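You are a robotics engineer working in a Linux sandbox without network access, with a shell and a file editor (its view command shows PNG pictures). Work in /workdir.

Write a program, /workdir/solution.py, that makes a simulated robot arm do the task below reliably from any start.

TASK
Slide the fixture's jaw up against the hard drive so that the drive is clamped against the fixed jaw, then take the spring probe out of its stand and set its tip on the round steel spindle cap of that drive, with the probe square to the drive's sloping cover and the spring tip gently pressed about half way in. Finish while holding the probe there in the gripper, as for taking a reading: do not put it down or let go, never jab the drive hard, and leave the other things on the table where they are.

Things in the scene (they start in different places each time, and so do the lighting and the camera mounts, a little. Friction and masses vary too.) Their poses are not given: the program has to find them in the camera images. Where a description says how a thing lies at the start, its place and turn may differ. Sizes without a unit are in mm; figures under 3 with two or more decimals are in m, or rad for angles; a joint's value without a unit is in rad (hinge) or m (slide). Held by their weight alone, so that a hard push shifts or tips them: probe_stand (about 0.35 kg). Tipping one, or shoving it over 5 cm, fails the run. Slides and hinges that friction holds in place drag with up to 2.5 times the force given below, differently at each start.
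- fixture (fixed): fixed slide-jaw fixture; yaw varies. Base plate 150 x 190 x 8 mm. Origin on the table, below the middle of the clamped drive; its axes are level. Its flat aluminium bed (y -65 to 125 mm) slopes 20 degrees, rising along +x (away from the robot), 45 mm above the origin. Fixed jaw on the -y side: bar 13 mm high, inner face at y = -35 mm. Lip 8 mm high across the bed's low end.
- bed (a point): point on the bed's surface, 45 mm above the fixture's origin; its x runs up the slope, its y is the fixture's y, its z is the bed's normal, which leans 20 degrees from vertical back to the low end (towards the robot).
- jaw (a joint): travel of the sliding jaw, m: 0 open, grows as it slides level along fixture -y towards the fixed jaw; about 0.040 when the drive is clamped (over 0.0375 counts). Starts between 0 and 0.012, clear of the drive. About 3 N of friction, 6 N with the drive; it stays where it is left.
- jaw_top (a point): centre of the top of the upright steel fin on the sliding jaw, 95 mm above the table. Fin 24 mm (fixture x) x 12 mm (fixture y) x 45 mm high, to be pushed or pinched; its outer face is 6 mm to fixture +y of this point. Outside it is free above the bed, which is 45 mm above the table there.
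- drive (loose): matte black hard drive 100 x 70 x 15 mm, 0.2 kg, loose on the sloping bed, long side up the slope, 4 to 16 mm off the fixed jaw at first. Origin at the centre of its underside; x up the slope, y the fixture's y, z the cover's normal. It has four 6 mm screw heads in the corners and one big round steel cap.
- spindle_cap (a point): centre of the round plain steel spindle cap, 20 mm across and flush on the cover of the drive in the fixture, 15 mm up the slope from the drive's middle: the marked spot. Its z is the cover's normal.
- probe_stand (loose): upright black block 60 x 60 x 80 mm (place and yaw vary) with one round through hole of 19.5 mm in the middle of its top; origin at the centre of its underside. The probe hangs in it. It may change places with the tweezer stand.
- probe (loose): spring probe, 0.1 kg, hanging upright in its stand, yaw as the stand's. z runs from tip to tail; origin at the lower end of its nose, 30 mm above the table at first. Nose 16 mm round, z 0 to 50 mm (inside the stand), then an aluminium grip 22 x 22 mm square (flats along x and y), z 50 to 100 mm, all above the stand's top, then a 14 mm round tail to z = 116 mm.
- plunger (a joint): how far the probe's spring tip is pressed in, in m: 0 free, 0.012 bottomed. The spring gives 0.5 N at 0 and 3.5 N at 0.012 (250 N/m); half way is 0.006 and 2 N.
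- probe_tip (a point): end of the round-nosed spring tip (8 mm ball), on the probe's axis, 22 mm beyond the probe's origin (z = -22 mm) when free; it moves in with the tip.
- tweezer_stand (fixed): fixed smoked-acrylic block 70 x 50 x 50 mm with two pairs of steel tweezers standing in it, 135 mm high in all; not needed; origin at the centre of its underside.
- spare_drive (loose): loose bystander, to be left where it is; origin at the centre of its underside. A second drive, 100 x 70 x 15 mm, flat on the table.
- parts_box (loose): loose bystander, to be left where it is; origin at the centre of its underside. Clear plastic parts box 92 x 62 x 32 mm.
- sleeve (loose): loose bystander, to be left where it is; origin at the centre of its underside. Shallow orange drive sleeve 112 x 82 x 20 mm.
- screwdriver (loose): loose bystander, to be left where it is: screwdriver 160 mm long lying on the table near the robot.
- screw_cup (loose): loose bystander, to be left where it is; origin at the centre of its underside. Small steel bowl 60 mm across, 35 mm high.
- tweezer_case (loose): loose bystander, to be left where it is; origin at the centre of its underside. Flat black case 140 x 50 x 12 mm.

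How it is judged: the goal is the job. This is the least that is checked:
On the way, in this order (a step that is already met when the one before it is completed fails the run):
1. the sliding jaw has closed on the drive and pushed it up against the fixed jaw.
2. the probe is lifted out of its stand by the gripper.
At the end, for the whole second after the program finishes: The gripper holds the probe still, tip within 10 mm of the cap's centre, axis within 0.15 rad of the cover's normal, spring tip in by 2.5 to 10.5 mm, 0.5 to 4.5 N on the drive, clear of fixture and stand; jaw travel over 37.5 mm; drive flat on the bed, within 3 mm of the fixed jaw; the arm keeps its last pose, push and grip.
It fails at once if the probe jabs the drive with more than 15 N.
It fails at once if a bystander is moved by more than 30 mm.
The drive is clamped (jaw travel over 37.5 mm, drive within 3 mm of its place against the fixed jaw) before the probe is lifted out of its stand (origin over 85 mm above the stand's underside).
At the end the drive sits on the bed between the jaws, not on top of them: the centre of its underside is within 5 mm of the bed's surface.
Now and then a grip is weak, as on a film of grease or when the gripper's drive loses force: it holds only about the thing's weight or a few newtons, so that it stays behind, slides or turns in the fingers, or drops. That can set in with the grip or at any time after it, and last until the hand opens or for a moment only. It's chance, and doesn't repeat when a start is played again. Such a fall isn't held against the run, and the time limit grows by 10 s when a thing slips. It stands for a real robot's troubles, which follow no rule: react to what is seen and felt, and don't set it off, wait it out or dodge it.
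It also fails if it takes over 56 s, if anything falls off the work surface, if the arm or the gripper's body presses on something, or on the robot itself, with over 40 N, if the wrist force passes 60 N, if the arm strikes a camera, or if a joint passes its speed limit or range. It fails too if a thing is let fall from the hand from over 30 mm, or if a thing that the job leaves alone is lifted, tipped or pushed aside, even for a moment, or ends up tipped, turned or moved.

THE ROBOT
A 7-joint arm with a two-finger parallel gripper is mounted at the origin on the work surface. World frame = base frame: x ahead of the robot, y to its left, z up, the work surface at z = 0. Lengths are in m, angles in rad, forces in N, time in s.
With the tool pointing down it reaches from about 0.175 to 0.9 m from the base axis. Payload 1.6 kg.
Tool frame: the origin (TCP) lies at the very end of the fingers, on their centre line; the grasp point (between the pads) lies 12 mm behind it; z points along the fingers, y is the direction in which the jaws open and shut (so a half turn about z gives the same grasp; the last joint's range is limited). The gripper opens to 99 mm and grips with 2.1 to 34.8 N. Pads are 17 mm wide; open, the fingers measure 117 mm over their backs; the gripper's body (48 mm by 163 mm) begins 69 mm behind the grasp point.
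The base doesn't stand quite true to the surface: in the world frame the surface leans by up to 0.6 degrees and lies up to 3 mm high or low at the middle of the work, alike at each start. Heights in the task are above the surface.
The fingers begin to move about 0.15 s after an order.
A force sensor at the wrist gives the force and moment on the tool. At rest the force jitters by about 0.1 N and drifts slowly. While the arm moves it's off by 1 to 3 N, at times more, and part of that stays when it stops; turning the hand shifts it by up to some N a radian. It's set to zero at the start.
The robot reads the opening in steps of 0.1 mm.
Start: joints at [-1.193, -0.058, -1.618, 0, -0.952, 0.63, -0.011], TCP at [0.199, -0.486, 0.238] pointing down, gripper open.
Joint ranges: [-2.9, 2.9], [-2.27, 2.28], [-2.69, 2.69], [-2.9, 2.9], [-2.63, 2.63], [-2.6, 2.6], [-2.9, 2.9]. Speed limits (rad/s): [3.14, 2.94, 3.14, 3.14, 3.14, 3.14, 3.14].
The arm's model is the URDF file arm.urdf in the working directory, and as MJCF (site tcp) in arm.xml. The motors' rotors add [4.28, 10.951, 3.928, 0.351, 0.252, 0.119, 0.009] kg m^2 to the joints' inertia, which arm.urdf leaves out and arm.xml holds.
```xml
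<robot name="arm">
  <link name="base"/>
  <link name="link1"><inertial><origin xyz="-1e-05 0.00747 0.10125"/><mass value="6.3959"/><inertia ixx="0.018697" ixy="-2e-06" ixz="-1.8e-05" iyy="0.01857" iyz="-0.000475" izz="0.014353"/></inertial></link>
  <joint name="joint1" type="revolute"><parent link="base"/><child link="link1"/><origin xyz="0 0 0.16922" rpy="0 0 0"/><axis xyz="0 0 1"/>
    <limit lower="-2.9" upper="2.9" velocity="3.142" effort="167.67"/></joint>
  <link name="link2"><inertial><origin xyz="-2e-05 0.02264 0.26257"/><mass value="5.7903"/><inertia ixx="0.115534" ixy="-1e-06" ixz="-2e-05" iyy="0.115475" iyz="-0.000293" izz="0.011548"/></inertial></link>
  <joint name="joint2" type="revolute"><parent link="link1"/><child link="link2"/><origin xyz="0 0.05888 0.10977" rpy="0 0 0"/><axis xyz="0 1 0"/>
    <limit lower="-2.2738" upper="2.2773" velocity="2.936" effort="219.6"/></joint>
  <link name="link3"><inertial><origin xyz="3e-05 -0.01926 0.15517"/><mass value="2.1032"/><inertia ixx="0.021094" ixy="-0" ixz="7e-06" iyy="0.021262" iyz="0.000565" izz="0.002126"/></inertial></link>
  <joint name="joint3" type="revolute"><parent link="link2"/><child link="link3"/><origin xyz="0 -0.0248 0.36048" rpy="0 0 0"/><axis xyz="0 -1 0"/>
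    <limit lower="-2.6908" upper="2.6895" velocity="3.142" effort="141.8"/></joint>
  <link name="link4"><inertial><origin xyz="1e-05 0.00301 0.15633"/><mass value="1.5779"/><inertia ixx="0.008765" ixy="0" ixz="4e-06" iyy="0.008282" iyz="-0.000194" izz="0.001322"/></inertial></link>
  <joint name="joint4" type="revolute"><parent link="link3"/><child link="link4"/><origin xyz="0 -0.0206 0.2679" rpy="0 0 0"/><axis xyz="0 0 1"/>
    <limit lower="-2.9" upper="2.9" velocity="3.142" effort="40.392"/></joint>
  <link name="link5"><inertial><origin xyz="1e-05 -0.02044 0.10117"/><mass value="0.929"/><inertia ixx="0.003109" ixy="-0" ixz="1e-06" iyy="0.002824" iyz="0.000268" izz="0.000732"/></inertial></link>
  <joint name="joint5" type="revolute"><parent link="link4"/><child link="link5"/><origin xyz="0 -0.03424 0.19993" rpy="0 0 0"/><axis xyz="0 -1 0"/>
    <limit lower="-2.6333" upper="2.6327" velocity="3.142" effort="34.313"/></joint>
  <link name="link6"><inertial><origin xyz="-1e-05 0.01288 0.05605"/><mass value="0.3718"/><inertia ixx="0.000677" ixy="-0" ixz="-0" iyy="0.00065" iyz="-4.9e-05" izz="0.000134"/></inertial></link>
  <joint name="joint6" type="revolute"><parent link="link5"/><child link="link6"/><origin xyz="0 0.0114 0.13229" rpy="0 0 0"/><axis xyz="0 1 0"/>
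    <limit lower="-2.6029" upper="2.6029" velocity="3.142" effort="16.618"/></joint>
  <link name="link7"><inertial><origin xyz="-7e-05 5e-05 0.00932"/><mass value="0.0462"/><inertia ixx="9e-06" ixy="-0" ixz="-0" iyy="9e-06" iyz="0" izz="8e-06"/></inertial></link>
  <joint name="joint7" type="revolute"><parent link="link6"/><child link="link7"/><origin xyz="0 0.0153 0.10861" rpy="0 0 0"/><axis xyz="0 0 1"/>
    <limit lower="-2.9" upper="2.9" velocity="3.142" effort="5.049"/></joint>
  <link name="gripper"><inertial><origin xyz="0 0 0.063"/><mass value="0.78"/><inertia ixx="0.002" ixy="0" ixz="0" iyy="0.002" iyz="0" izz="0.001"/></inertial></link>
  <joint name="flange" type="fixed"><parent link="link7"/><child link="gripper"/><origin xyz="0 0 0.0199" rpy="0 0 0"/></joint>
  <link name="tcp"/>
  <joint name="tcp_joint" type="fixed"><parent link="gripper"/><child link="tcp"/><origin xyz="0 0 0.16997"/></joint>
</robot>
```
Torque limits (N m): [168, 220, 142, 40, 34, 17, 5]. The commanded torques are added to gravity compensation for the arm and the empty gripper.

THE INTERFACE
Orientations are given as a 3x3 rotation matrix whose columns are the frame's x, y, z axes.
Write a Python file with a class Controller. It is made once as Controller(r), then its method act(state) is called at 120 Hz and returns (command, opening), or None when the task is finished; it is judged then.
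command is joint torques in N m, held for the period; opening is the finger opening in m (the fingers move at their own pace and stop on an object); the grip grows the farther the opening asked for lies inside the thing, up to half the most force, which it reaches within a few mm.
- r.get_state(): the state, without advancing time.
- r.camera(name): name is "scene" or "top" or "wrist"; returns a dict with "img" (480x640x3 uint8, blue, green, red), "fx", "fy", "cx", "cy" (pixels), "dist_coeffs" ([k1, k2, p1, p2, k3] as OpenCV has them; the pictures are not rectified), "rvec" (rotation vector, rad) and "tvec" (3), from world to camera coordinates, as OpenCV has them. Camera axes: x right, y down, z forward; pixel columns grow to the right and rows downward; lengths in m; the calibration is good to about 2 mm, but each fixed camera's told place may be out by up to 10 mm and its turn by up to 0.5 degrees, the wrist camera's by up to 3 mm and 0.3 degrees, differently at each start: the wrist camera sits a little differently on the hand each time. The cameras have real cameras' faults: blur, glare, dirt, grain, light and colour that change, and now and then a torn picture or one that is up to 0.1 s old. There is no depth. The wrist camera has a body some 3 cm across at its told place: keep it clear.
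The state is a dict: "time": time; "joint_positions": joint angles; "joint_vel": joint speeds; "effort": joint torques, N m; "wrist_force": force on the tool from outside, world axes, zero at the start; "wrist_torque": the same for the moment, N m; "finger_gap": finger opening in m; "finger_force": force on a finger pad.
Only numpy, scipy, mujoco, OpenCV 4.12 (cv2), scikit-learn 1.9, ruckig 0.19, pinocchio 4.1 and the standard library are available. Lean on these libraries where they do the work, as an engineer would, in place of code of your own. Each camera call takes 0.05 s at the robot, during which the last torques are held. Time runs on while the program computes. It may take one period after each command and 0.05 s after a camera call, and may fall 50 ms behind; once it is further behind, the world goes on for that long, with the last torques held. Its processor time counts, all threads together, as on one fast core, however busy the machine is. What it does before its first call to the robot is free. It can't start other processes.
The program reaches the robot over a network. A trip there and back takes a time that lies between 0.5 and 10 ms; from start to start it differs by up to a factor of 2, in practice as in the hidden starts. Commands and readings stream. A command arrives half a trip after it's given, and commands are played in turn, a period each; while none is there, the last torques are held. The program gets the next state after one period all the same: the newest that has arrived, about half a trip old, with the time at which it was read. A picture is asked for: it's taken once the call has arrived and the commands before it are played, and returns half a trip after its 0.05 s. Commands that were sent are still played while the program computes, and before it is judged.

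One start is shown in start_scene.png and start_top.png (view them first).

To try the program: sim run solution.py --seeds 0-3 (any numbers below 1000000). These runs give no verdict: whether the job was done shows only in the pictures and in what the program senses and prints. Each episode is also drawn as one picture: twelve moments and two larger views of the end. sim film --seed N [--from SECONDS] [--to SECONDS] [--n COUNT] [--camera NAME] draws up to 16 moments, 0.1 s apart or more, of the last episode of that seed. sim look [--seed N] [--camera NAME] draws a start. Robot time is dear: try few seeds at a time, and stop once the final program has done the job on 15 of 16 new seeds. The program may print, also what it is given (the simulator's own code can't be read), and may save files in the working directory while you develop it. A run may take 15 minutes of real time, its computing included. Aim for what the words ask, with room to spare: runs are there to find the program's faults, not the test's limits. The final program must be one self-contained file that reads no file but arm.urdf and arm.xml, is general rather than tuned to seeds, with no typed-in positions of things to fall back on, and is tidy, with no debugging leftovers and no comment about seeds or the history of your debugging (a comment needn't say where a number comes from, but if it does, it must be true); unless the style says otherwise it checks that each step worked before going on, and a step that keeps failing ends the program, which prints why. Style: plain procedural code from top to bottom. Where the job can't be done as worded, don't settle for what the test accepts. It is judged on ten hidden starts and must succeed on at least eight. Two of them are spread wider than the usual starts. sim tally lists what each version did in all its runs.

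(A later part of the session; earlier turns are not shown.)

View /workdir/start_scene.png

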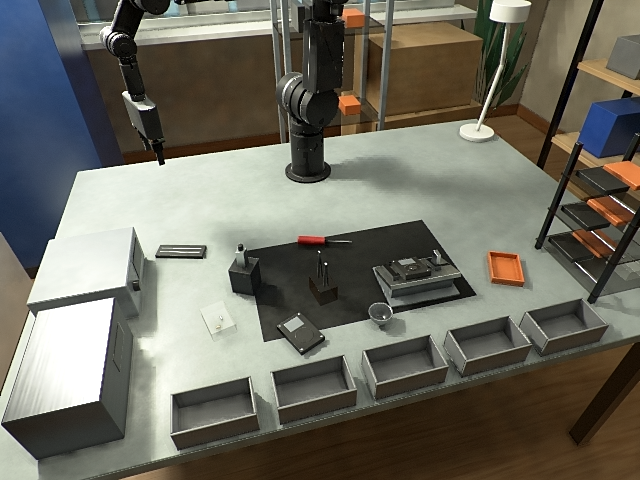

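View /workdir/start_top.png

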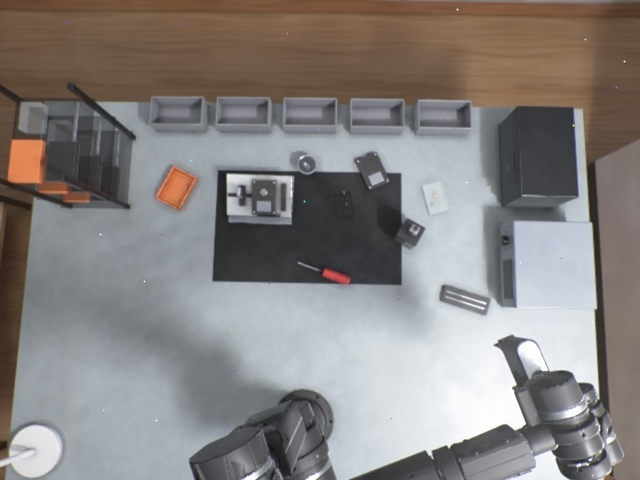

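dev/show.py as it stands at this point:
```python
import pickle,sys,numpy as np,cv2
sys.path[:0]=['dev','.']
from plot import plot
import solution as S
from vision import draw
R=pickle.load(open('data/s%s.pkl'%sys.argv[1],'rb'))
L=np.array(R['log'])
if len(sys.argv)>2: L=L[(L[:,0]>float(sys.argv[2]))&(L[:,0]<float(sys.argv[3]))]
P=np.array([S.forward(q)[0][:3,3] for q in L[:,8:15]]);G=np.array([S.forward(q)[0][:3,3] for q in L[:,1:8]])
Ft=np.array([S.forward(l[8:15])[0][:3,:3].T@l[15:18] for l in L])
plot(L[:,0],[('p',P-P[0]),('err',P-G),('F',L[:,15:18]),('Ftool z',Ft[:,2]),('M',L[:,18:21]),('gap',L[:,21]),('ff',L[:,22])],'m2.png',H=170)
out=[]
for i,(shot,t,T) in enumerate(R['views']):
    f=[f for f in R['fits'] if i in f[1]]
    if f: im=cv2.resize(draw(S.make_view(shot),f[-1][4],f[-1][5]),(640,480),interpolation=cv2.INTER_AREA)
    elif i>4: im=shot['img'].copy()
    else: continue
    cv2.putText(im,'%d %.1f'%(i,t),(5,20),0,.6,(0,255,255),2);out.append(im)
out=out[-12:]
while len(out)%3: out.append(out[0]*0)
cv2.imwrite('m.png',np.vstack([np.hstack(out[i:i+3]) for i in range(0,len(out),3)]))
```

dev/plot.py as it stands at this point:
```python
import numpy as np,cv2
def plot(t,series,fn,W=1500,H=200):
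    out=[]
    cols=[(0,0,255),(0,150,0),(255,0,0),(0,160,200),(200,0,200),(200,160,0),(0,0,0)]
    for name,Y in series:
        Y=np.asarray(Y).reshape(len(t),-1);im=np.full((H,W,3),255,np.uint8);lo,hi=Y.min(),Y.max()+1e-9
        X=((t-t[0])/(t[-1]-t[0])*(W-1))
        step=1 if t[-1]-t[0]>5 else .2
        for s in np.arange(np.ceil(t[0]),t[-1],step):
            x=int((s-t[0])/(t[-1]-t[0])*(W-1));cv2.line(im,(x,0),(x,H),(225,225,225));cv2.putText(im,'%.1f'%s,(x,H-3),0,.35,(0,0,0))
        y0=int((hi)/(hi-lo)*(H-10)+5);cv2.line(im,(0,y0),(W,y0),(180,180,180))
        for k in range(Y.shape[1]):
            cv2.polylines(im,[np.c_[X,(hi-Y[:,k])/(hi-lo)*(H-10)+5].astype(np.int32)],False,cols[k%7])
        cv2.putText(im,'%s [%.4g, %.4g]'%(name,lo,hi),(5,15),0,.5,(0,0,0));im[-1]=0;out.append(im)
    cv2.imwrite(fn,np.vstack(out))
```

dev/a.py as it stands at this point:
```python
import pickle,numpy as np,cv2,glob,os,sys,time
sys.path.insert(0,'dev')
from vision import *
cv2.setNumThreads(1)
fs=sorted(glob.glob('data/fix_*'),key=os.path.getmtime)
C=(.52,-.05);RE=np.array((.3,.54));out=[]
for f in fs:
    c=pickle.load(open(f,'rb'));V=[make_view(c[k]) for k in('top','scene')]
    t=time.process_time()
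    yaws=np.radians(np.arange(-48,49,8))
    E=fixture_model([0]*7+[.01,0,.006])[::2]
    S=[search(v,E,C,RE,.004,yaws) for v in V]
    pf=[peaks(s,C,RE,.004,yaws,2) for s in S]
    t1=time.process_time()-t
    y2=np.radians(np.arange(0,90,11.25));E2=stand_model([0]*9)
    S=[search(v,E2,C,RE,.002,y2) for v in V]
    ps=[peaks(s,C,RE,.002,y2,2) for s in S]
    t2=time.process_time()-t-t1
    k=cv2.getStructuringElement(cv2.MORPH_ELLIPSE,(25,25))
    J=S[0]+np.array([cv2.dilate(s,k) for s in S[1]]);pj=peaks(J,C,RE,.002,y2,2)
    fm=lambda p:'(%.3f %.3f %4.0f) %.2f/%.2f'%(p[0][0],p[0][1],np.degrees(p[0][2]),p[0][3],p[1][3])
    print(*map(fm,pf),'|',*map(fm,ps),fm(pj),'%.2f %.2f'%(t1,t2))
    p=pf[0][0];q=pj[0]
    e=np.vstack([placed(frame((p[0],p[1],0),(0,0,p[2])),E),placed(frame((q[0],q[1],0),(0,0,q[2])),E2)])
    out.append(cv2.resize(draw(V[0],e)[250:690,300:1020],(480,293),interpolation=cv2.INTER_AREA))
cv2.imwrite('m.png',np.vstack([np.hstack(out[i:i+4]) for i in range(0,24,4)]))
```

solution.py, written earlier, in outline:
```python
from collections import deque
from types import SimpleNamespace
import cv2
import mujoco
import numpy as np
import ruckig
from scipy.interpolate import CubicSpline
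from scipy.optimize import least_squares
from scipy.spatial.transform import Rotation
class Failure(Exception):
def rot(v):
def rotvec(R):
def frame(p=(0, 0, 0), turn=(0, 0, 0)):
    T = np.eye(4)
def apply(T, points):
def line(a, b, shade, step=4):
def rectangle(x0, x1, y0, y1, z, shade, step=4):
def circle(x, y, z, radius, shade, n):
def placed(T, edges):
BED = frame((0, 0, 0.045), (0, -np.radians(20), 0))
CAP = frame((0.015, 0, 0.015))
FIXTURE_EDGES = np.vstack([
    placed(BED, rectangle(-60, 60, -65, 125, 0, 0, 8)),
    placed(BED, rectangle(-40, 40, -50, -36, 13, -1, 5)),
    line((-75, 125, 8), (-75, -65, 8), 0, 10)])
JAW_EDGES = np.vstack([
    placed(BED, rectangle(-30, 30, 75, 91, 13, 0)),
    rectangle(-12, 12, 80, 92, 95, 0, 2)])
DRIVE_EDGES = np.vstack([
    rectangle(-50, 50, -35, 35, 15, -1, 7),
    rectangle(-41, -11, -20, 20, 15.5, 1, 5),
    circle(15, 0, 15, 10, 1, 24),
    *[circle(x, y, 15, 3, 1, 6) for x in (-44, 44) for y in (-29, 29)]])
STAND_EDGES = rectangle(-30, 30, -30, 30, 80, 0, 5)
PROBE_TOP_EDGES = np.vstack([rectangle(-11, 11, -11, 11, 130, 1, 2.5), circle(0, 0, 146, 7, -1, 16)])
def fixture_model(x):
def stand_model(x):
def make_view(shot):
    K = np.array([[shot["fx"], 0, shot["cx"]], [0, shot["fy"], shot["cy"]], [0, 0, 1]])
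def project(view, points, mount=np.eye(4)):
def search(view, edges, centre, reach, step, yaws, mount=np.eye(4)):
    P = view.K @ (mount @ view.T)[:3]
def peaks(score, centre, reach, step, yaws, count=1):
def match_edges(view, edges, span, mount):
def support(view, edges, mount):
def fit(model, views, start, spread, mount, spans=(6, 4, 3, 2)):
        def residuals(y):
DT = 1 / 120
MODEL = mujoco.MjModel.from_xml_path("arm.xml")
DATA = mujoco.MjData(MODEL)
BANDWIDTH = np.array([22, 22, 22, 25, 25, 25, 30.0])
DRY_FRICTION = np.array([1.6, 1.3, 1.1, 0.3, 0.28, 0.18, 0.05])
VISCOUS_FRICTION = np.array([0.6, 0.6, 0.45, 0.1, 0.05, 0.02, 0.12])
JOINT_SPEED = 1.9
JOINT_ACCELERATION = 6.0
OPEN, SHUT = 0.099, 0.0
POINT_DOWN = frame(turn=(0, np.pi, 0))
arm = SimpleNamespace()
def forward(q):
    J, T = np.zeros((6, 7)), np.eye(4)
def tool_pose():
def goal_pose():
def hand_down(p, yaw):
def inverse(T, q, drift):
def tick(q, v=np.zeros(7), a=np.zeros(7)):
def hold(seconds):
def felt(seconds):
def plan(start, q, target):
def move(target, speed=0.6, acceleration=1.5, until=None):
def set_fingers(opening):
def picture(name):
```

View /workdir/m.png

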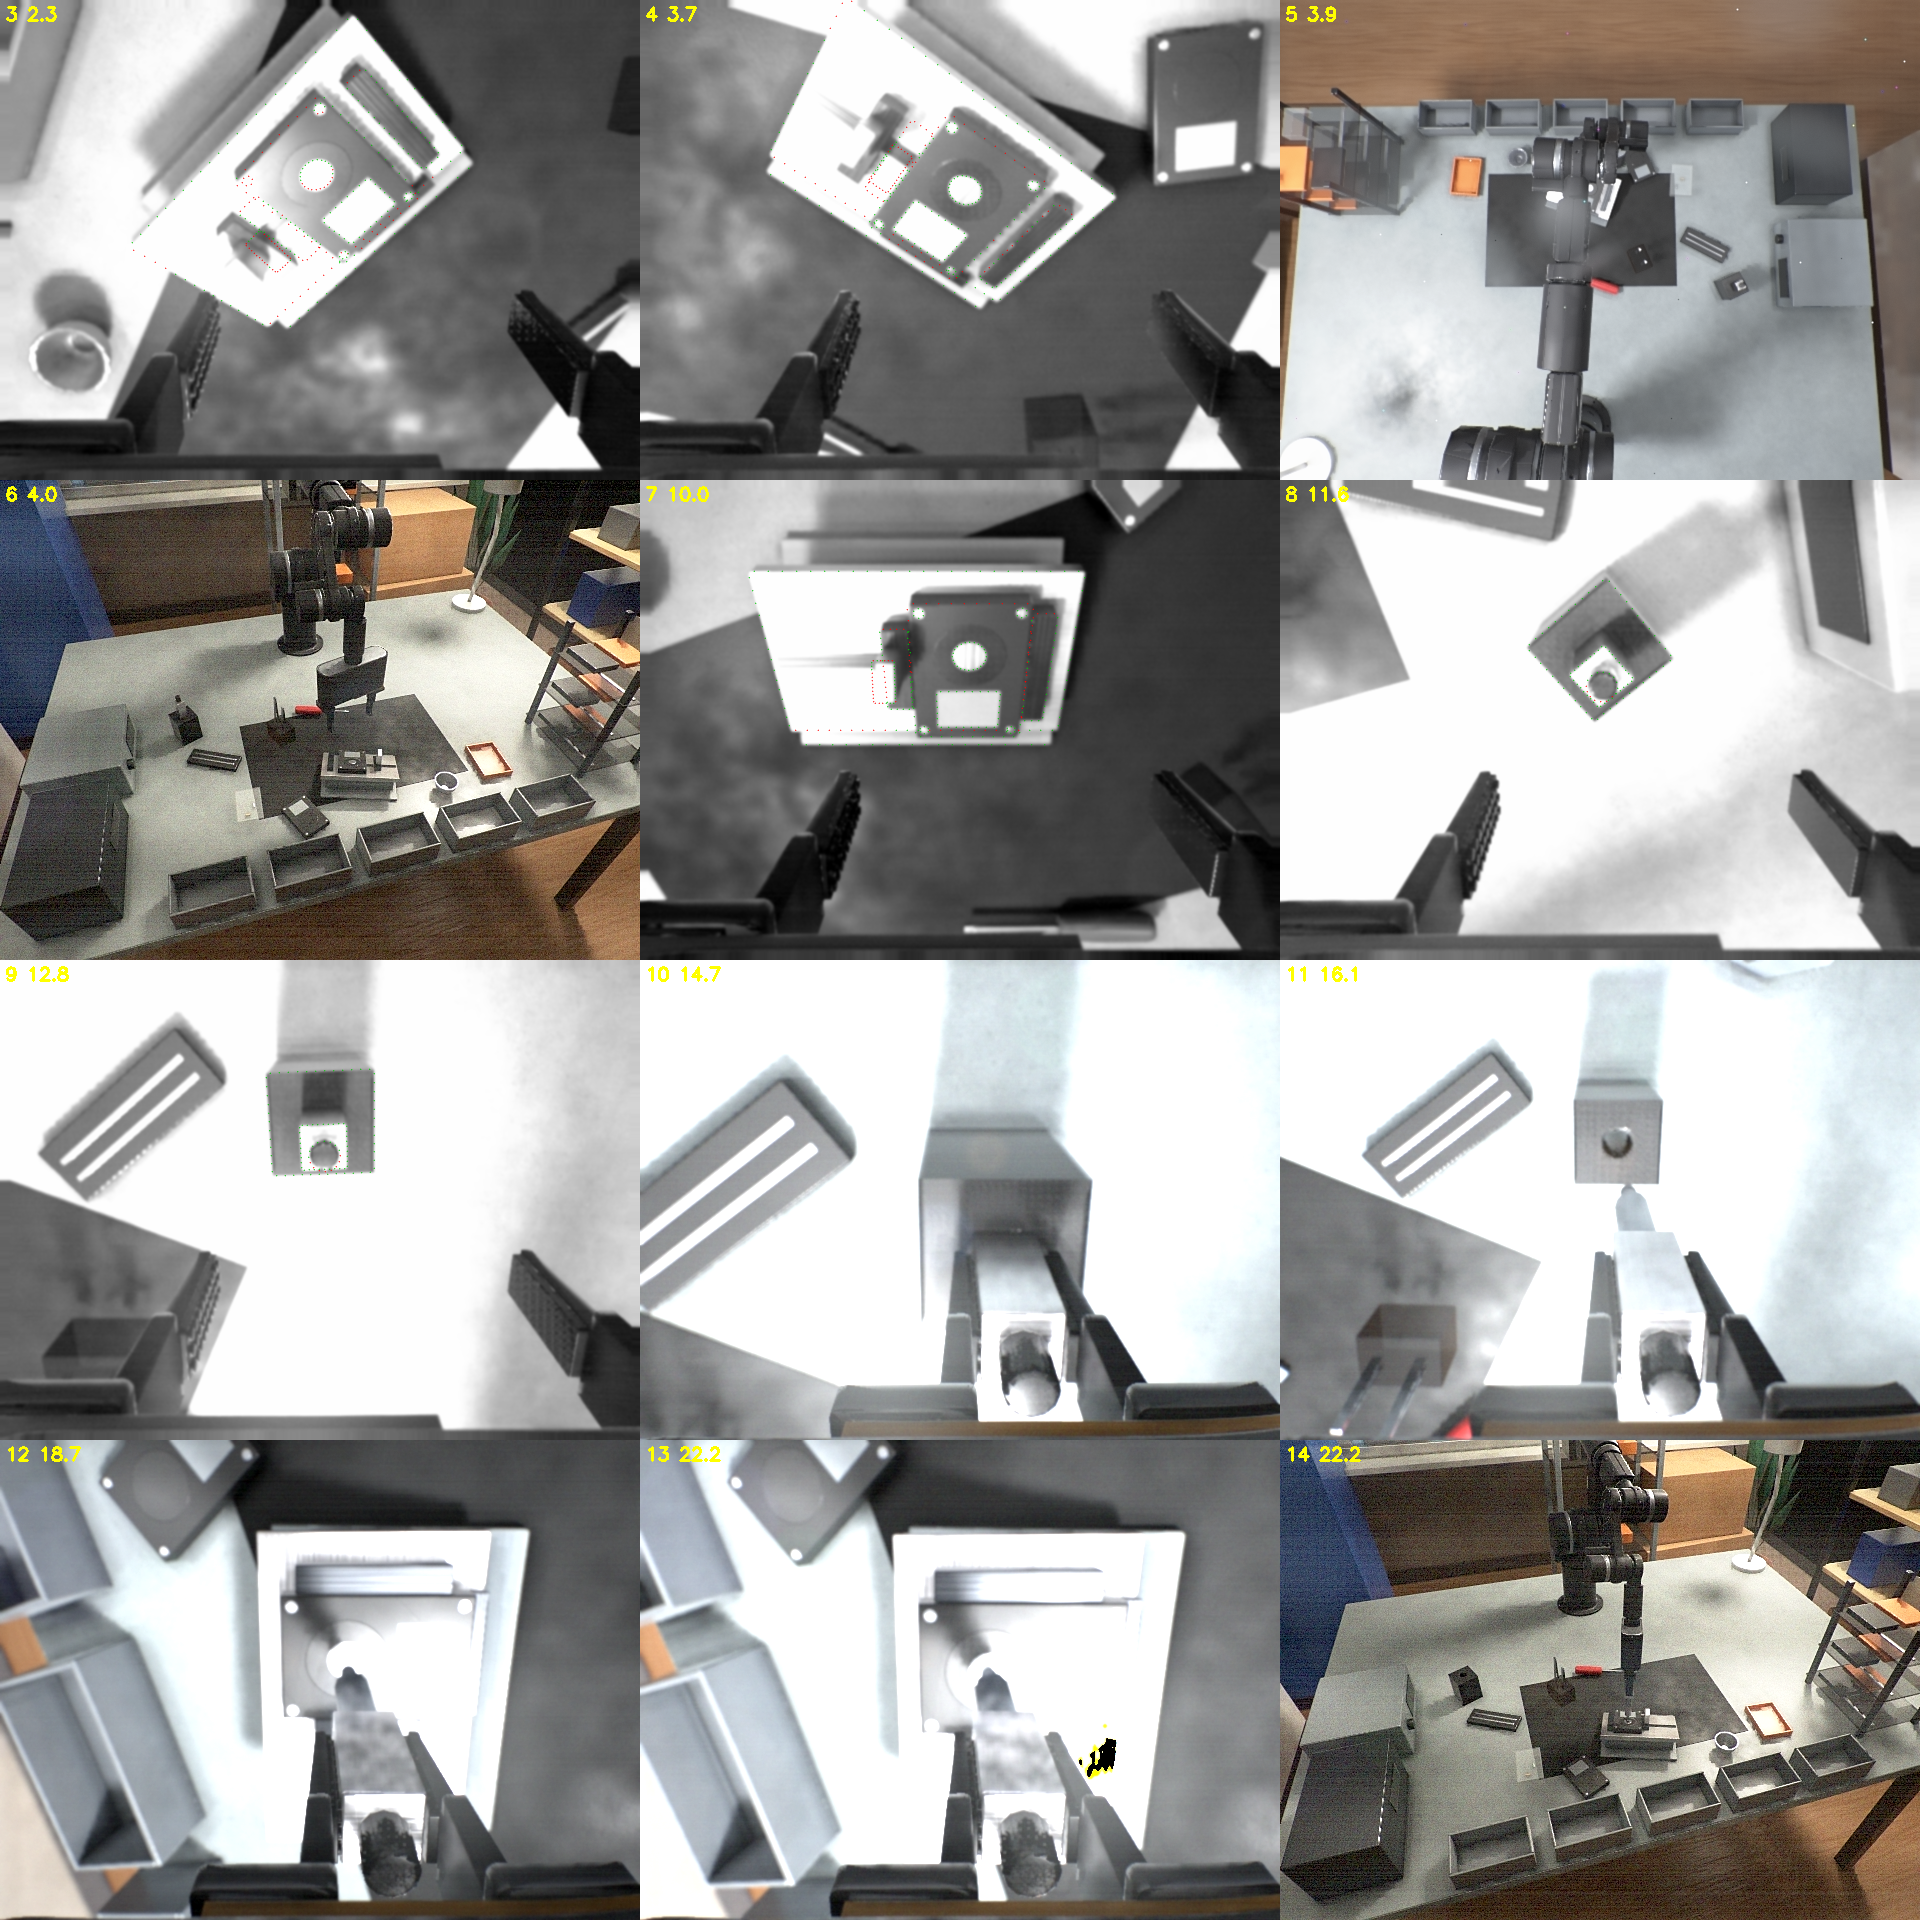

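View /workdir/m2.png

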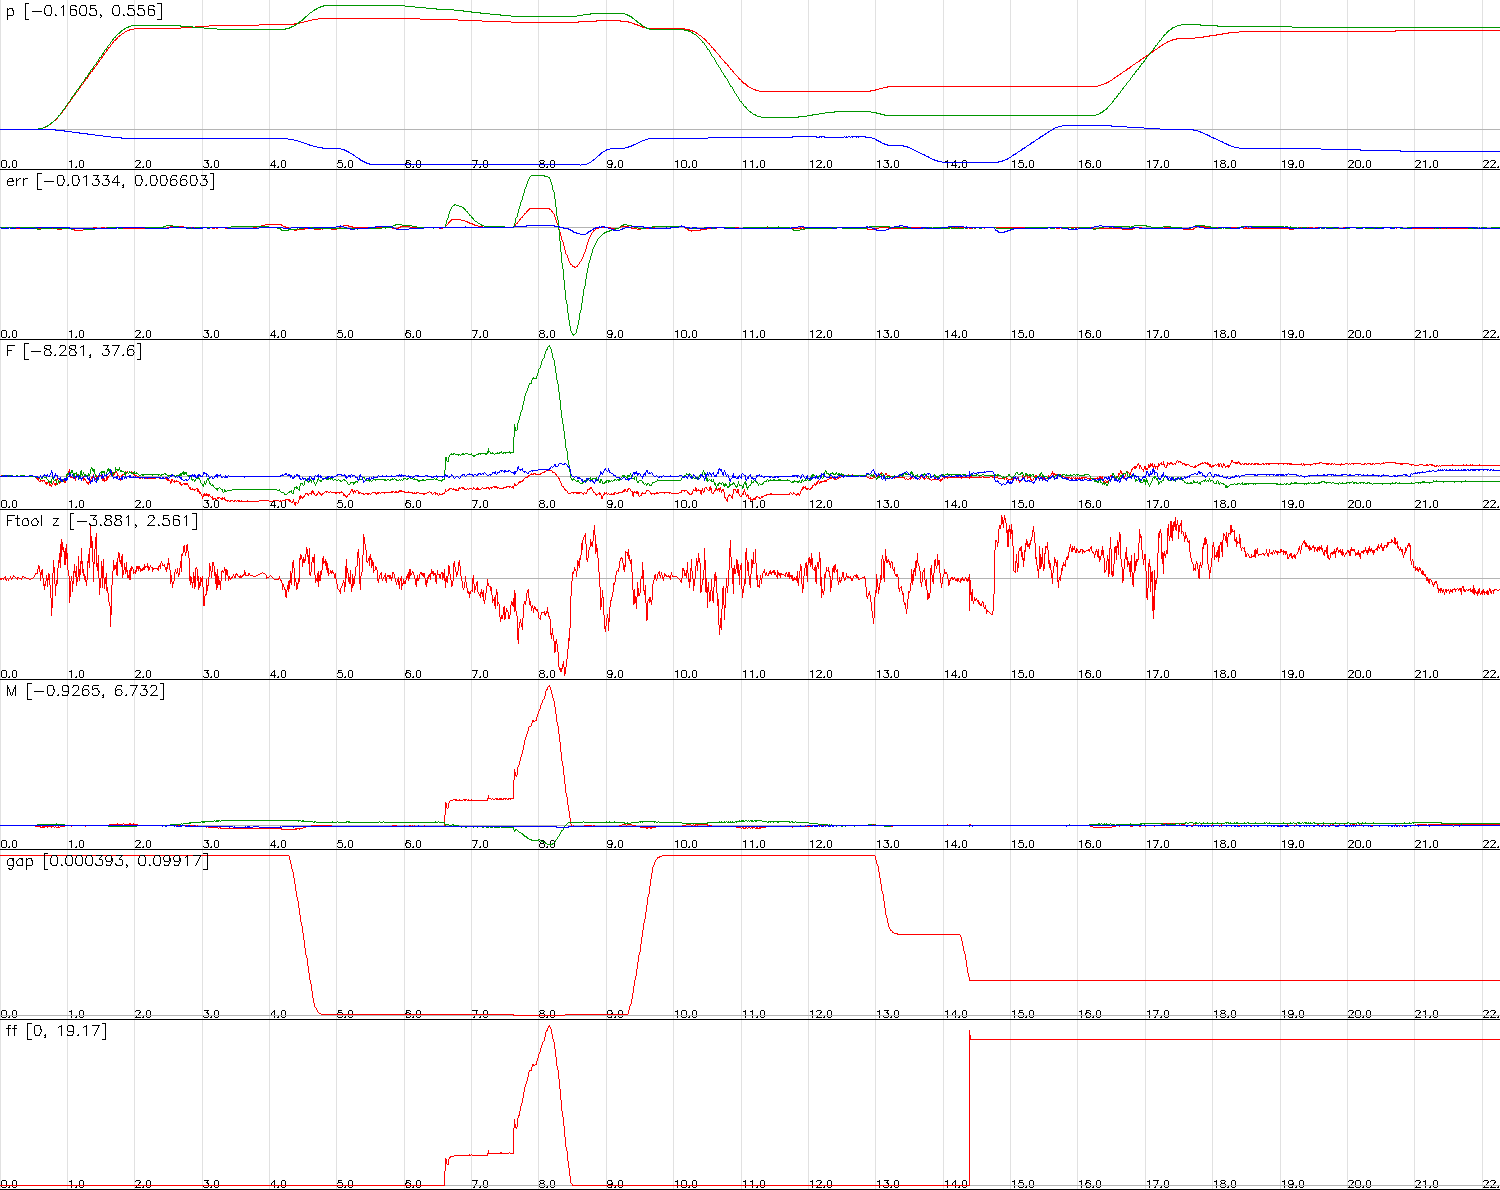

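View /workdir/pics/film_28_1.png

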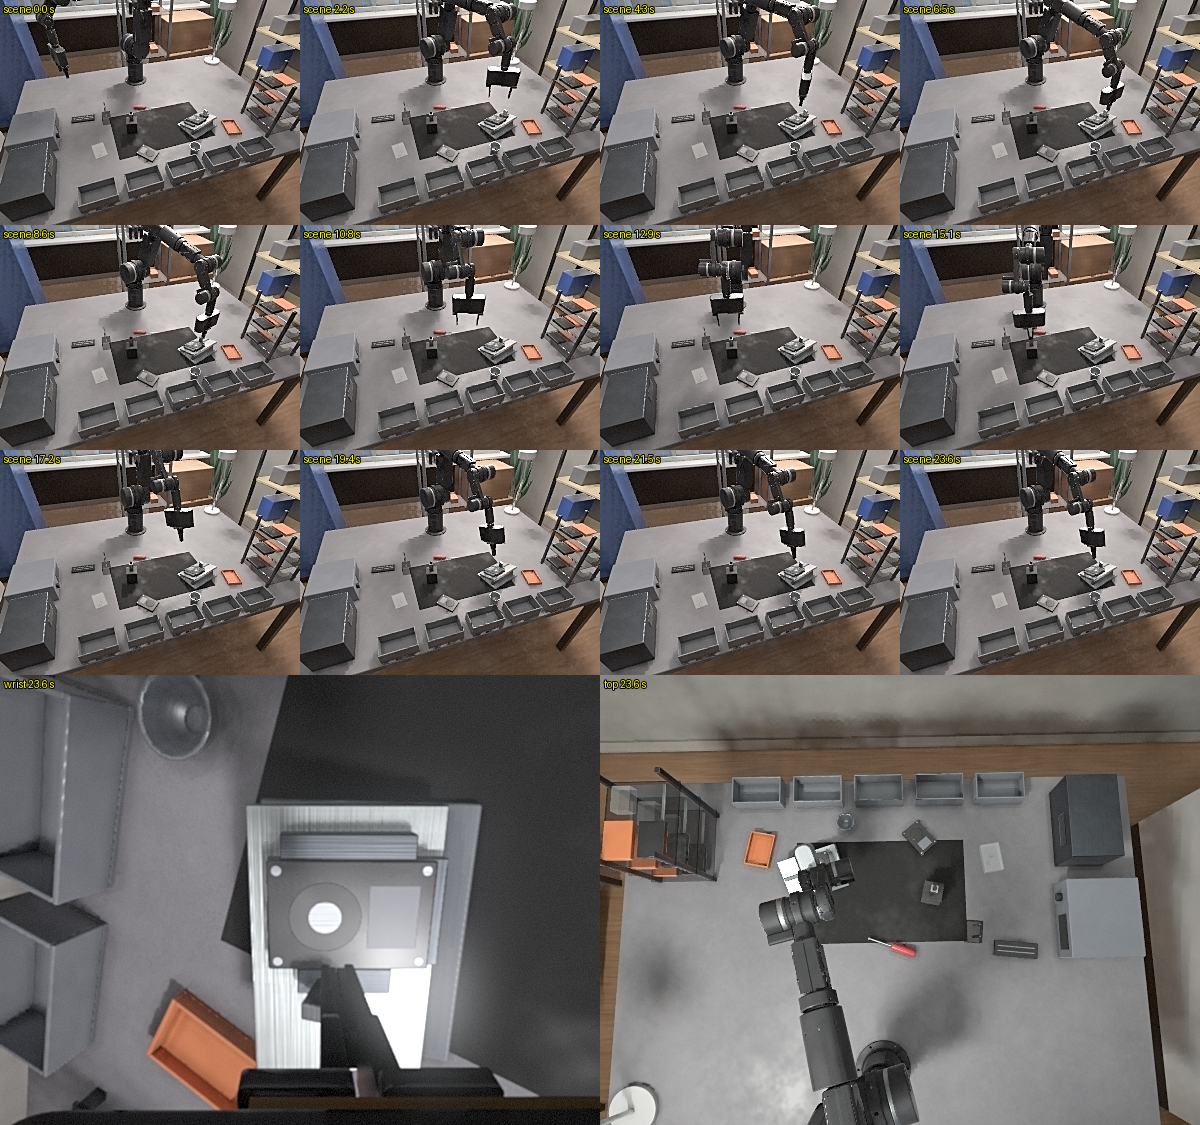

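```bash
cd /workdir; python3 dev/show.py 1 13.5 23
```

View /workdir/m.png

View /workdir/m2.png

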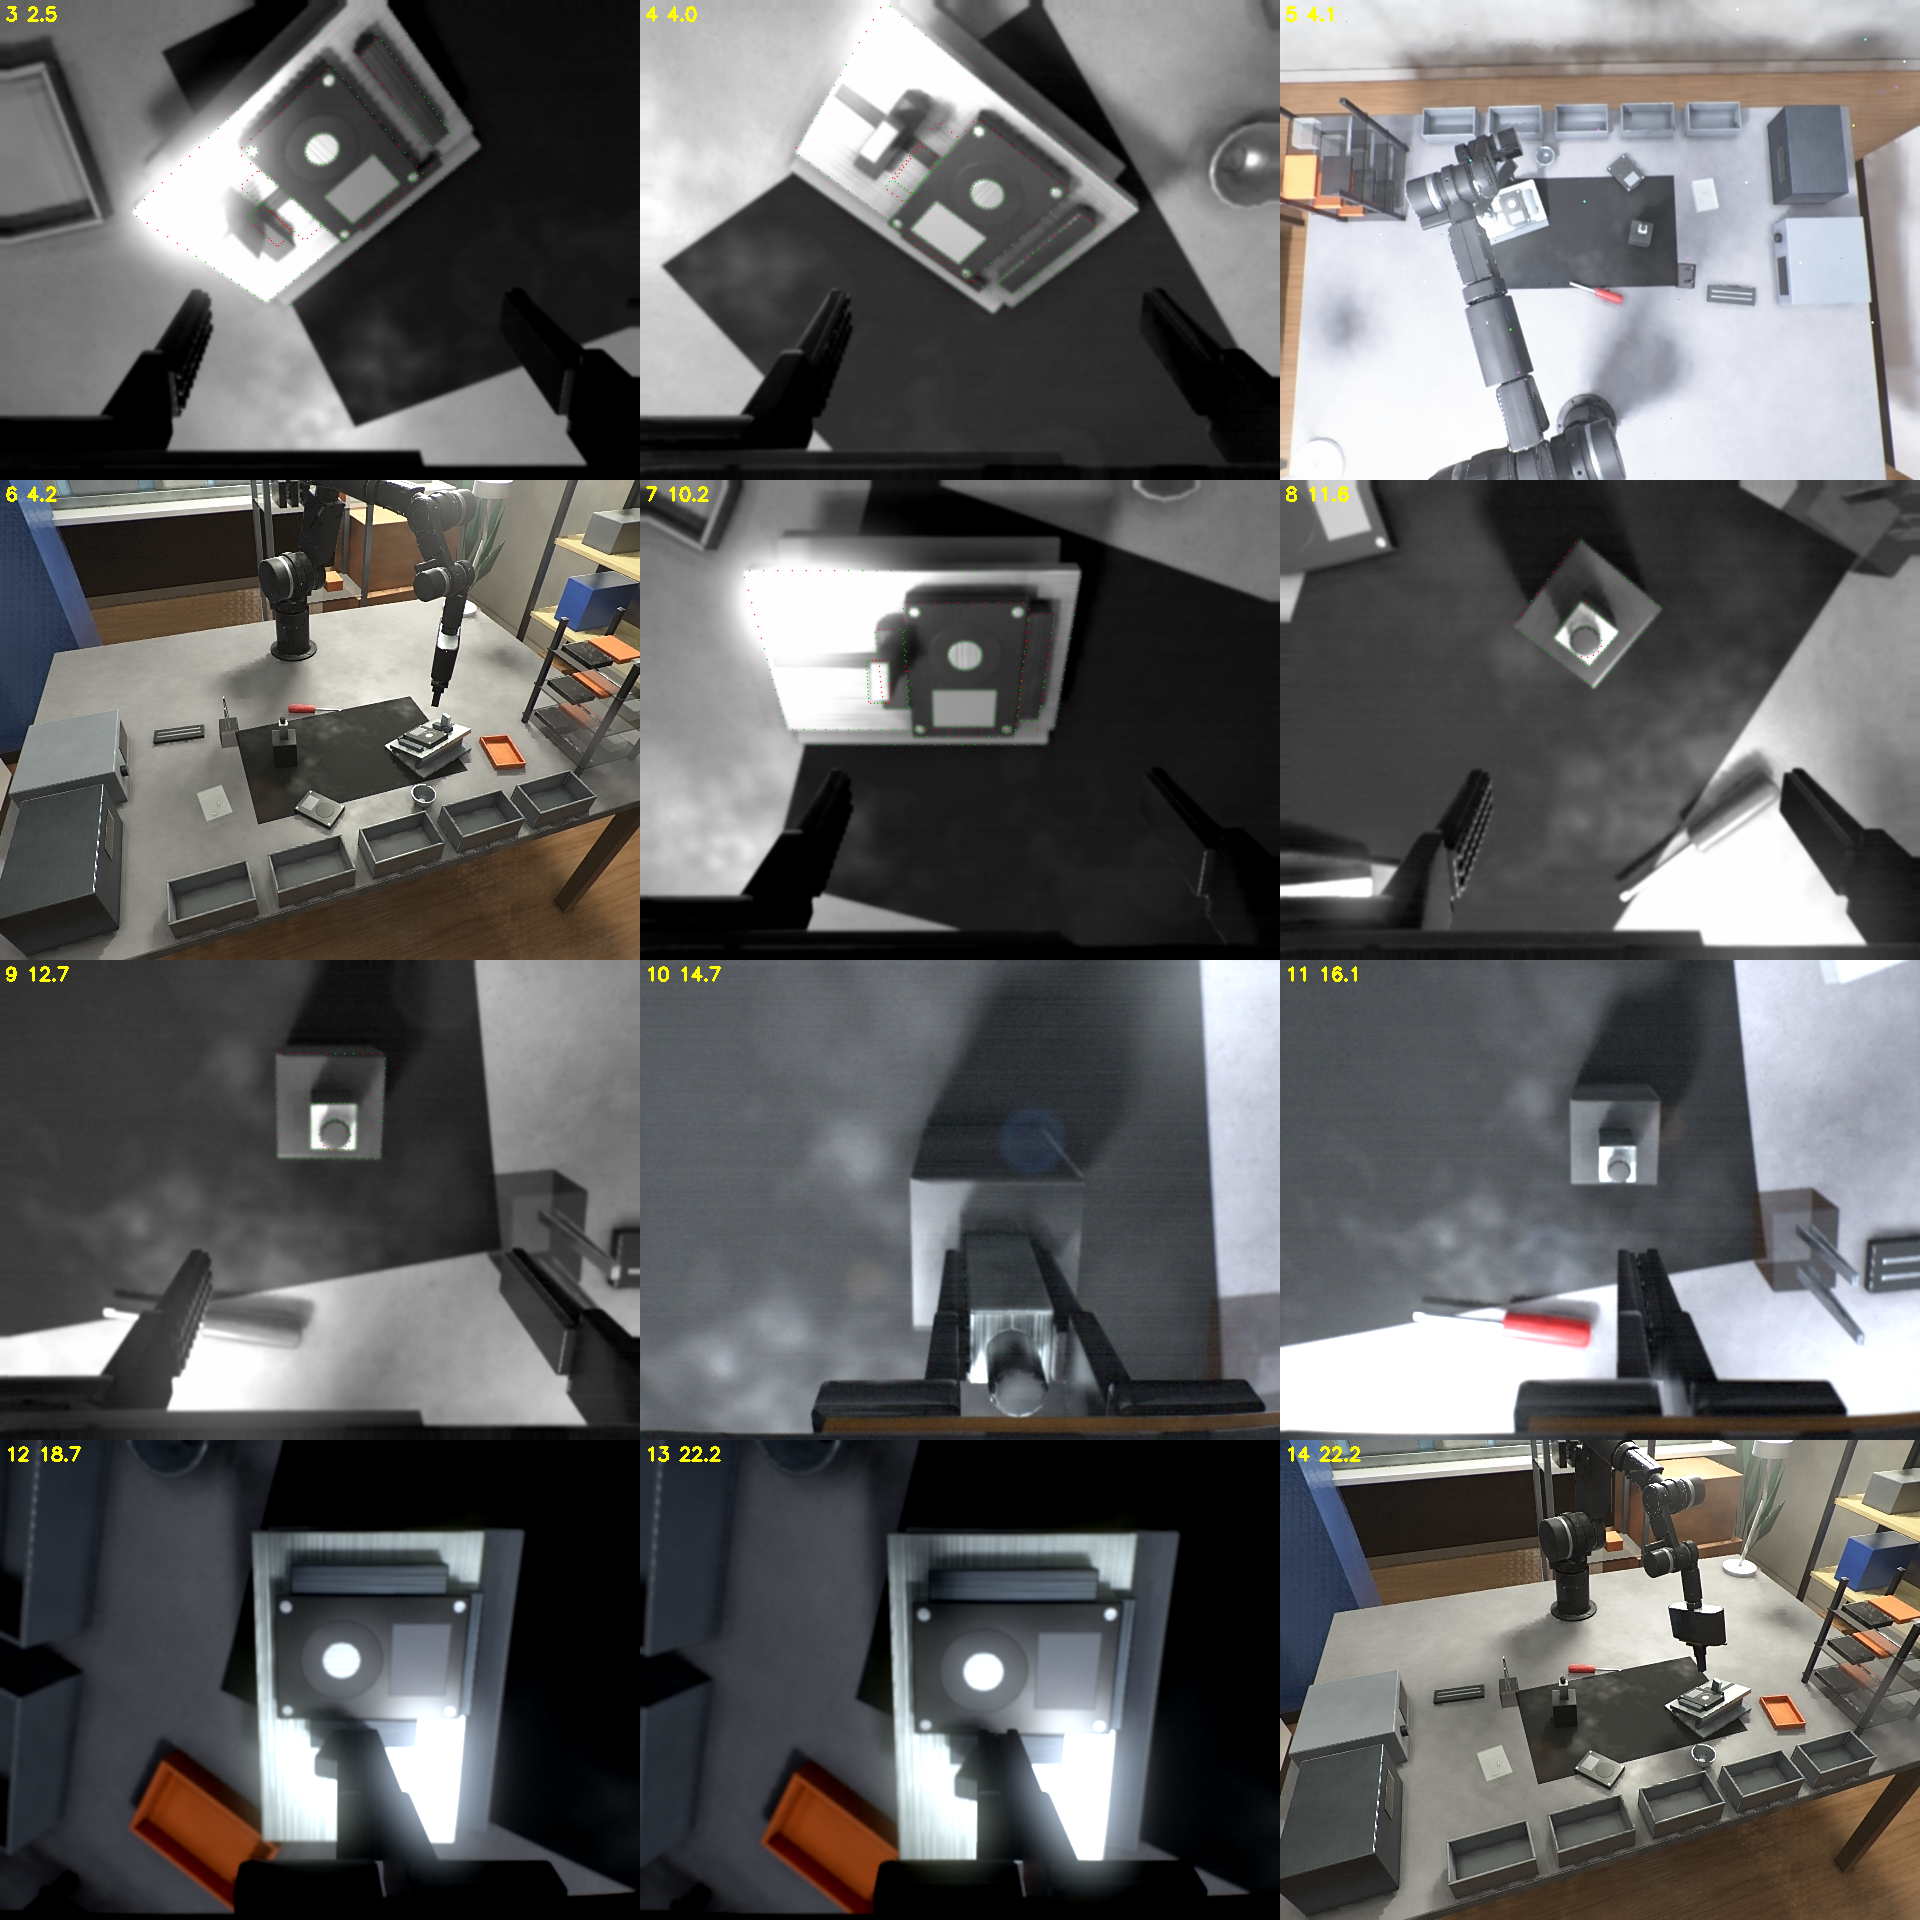

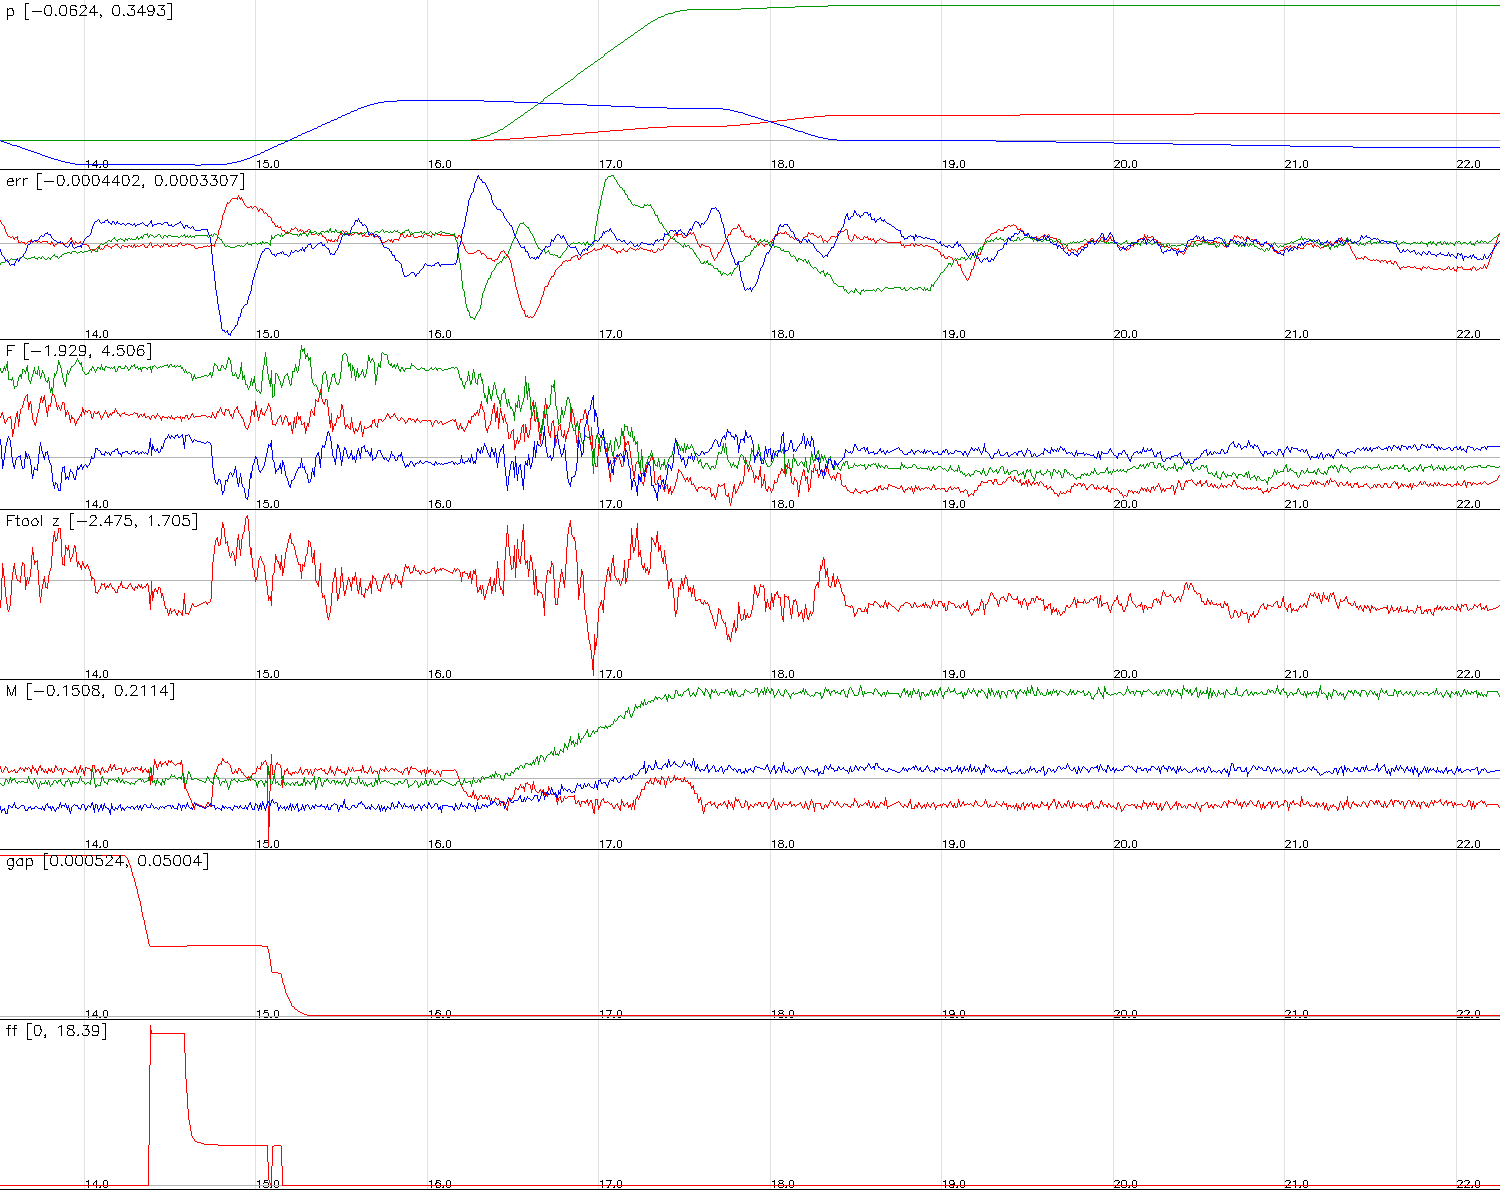

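```bash
cd /workdir; cat > dev/a.py <<'E'
import pickle,sys,numpy as np,cv2
sys.path[:0]=['dev','.']
from plot import plot
from solution import *
R=pickle.load(open('data/s0.pkl','rb'));R1=pickle.load(open('data/s1.pkl','rb'))
E=np.vstack([rectangle(-11,11,-11,11,100,1),rectangle(-11,11,-11,11,50,1),circle(0,0,116,7,-1,16),circle(0,0,0,8,-1,16),circle(0,0,-18,4,-1,8)])
out=[]
for r,i in((R,11),(R,12),(R,13),(R1,10)):
    shot,t,T=r['views'][i];v=make_view(shot);m=r['fits'][-1][5]
    uv=project(v,apply(T@np.linalg.inv(hand_down((0,0,.06),0)),E[:,:3]),m)
    im=cv2.cvtColor(cv2.resize(v.grey[200:480,300:450],None,fx=3,fy=3,interpolation=cv2.INTER_CUBIC).clip(0,255).astype(np.uint8),cv2.COLOR_GRAY2BGR)
    for p in uv: cv2.circle(im,tuple(((p-[300,200]+.5)*3).astype(int).tolist()),1,(0,0,255),-1)
    out.append(im)
cv2.imwrite('m.png',np.hstack(out))
L=np.array(R['log']);L=L[L[:,0]>18.4]
T=[forward(l[8:15])[0] for l in L];n=T[-1][:3,2]
plot(L[:,0],[('d',[(t[:3,3]-T[0][:3,3])@n for t in T]),('F',-L[:,15:18]@n)],'m2.png')
E
python3 dev/a.py
```

View /workdir/m.png

View /workdir/m2.png

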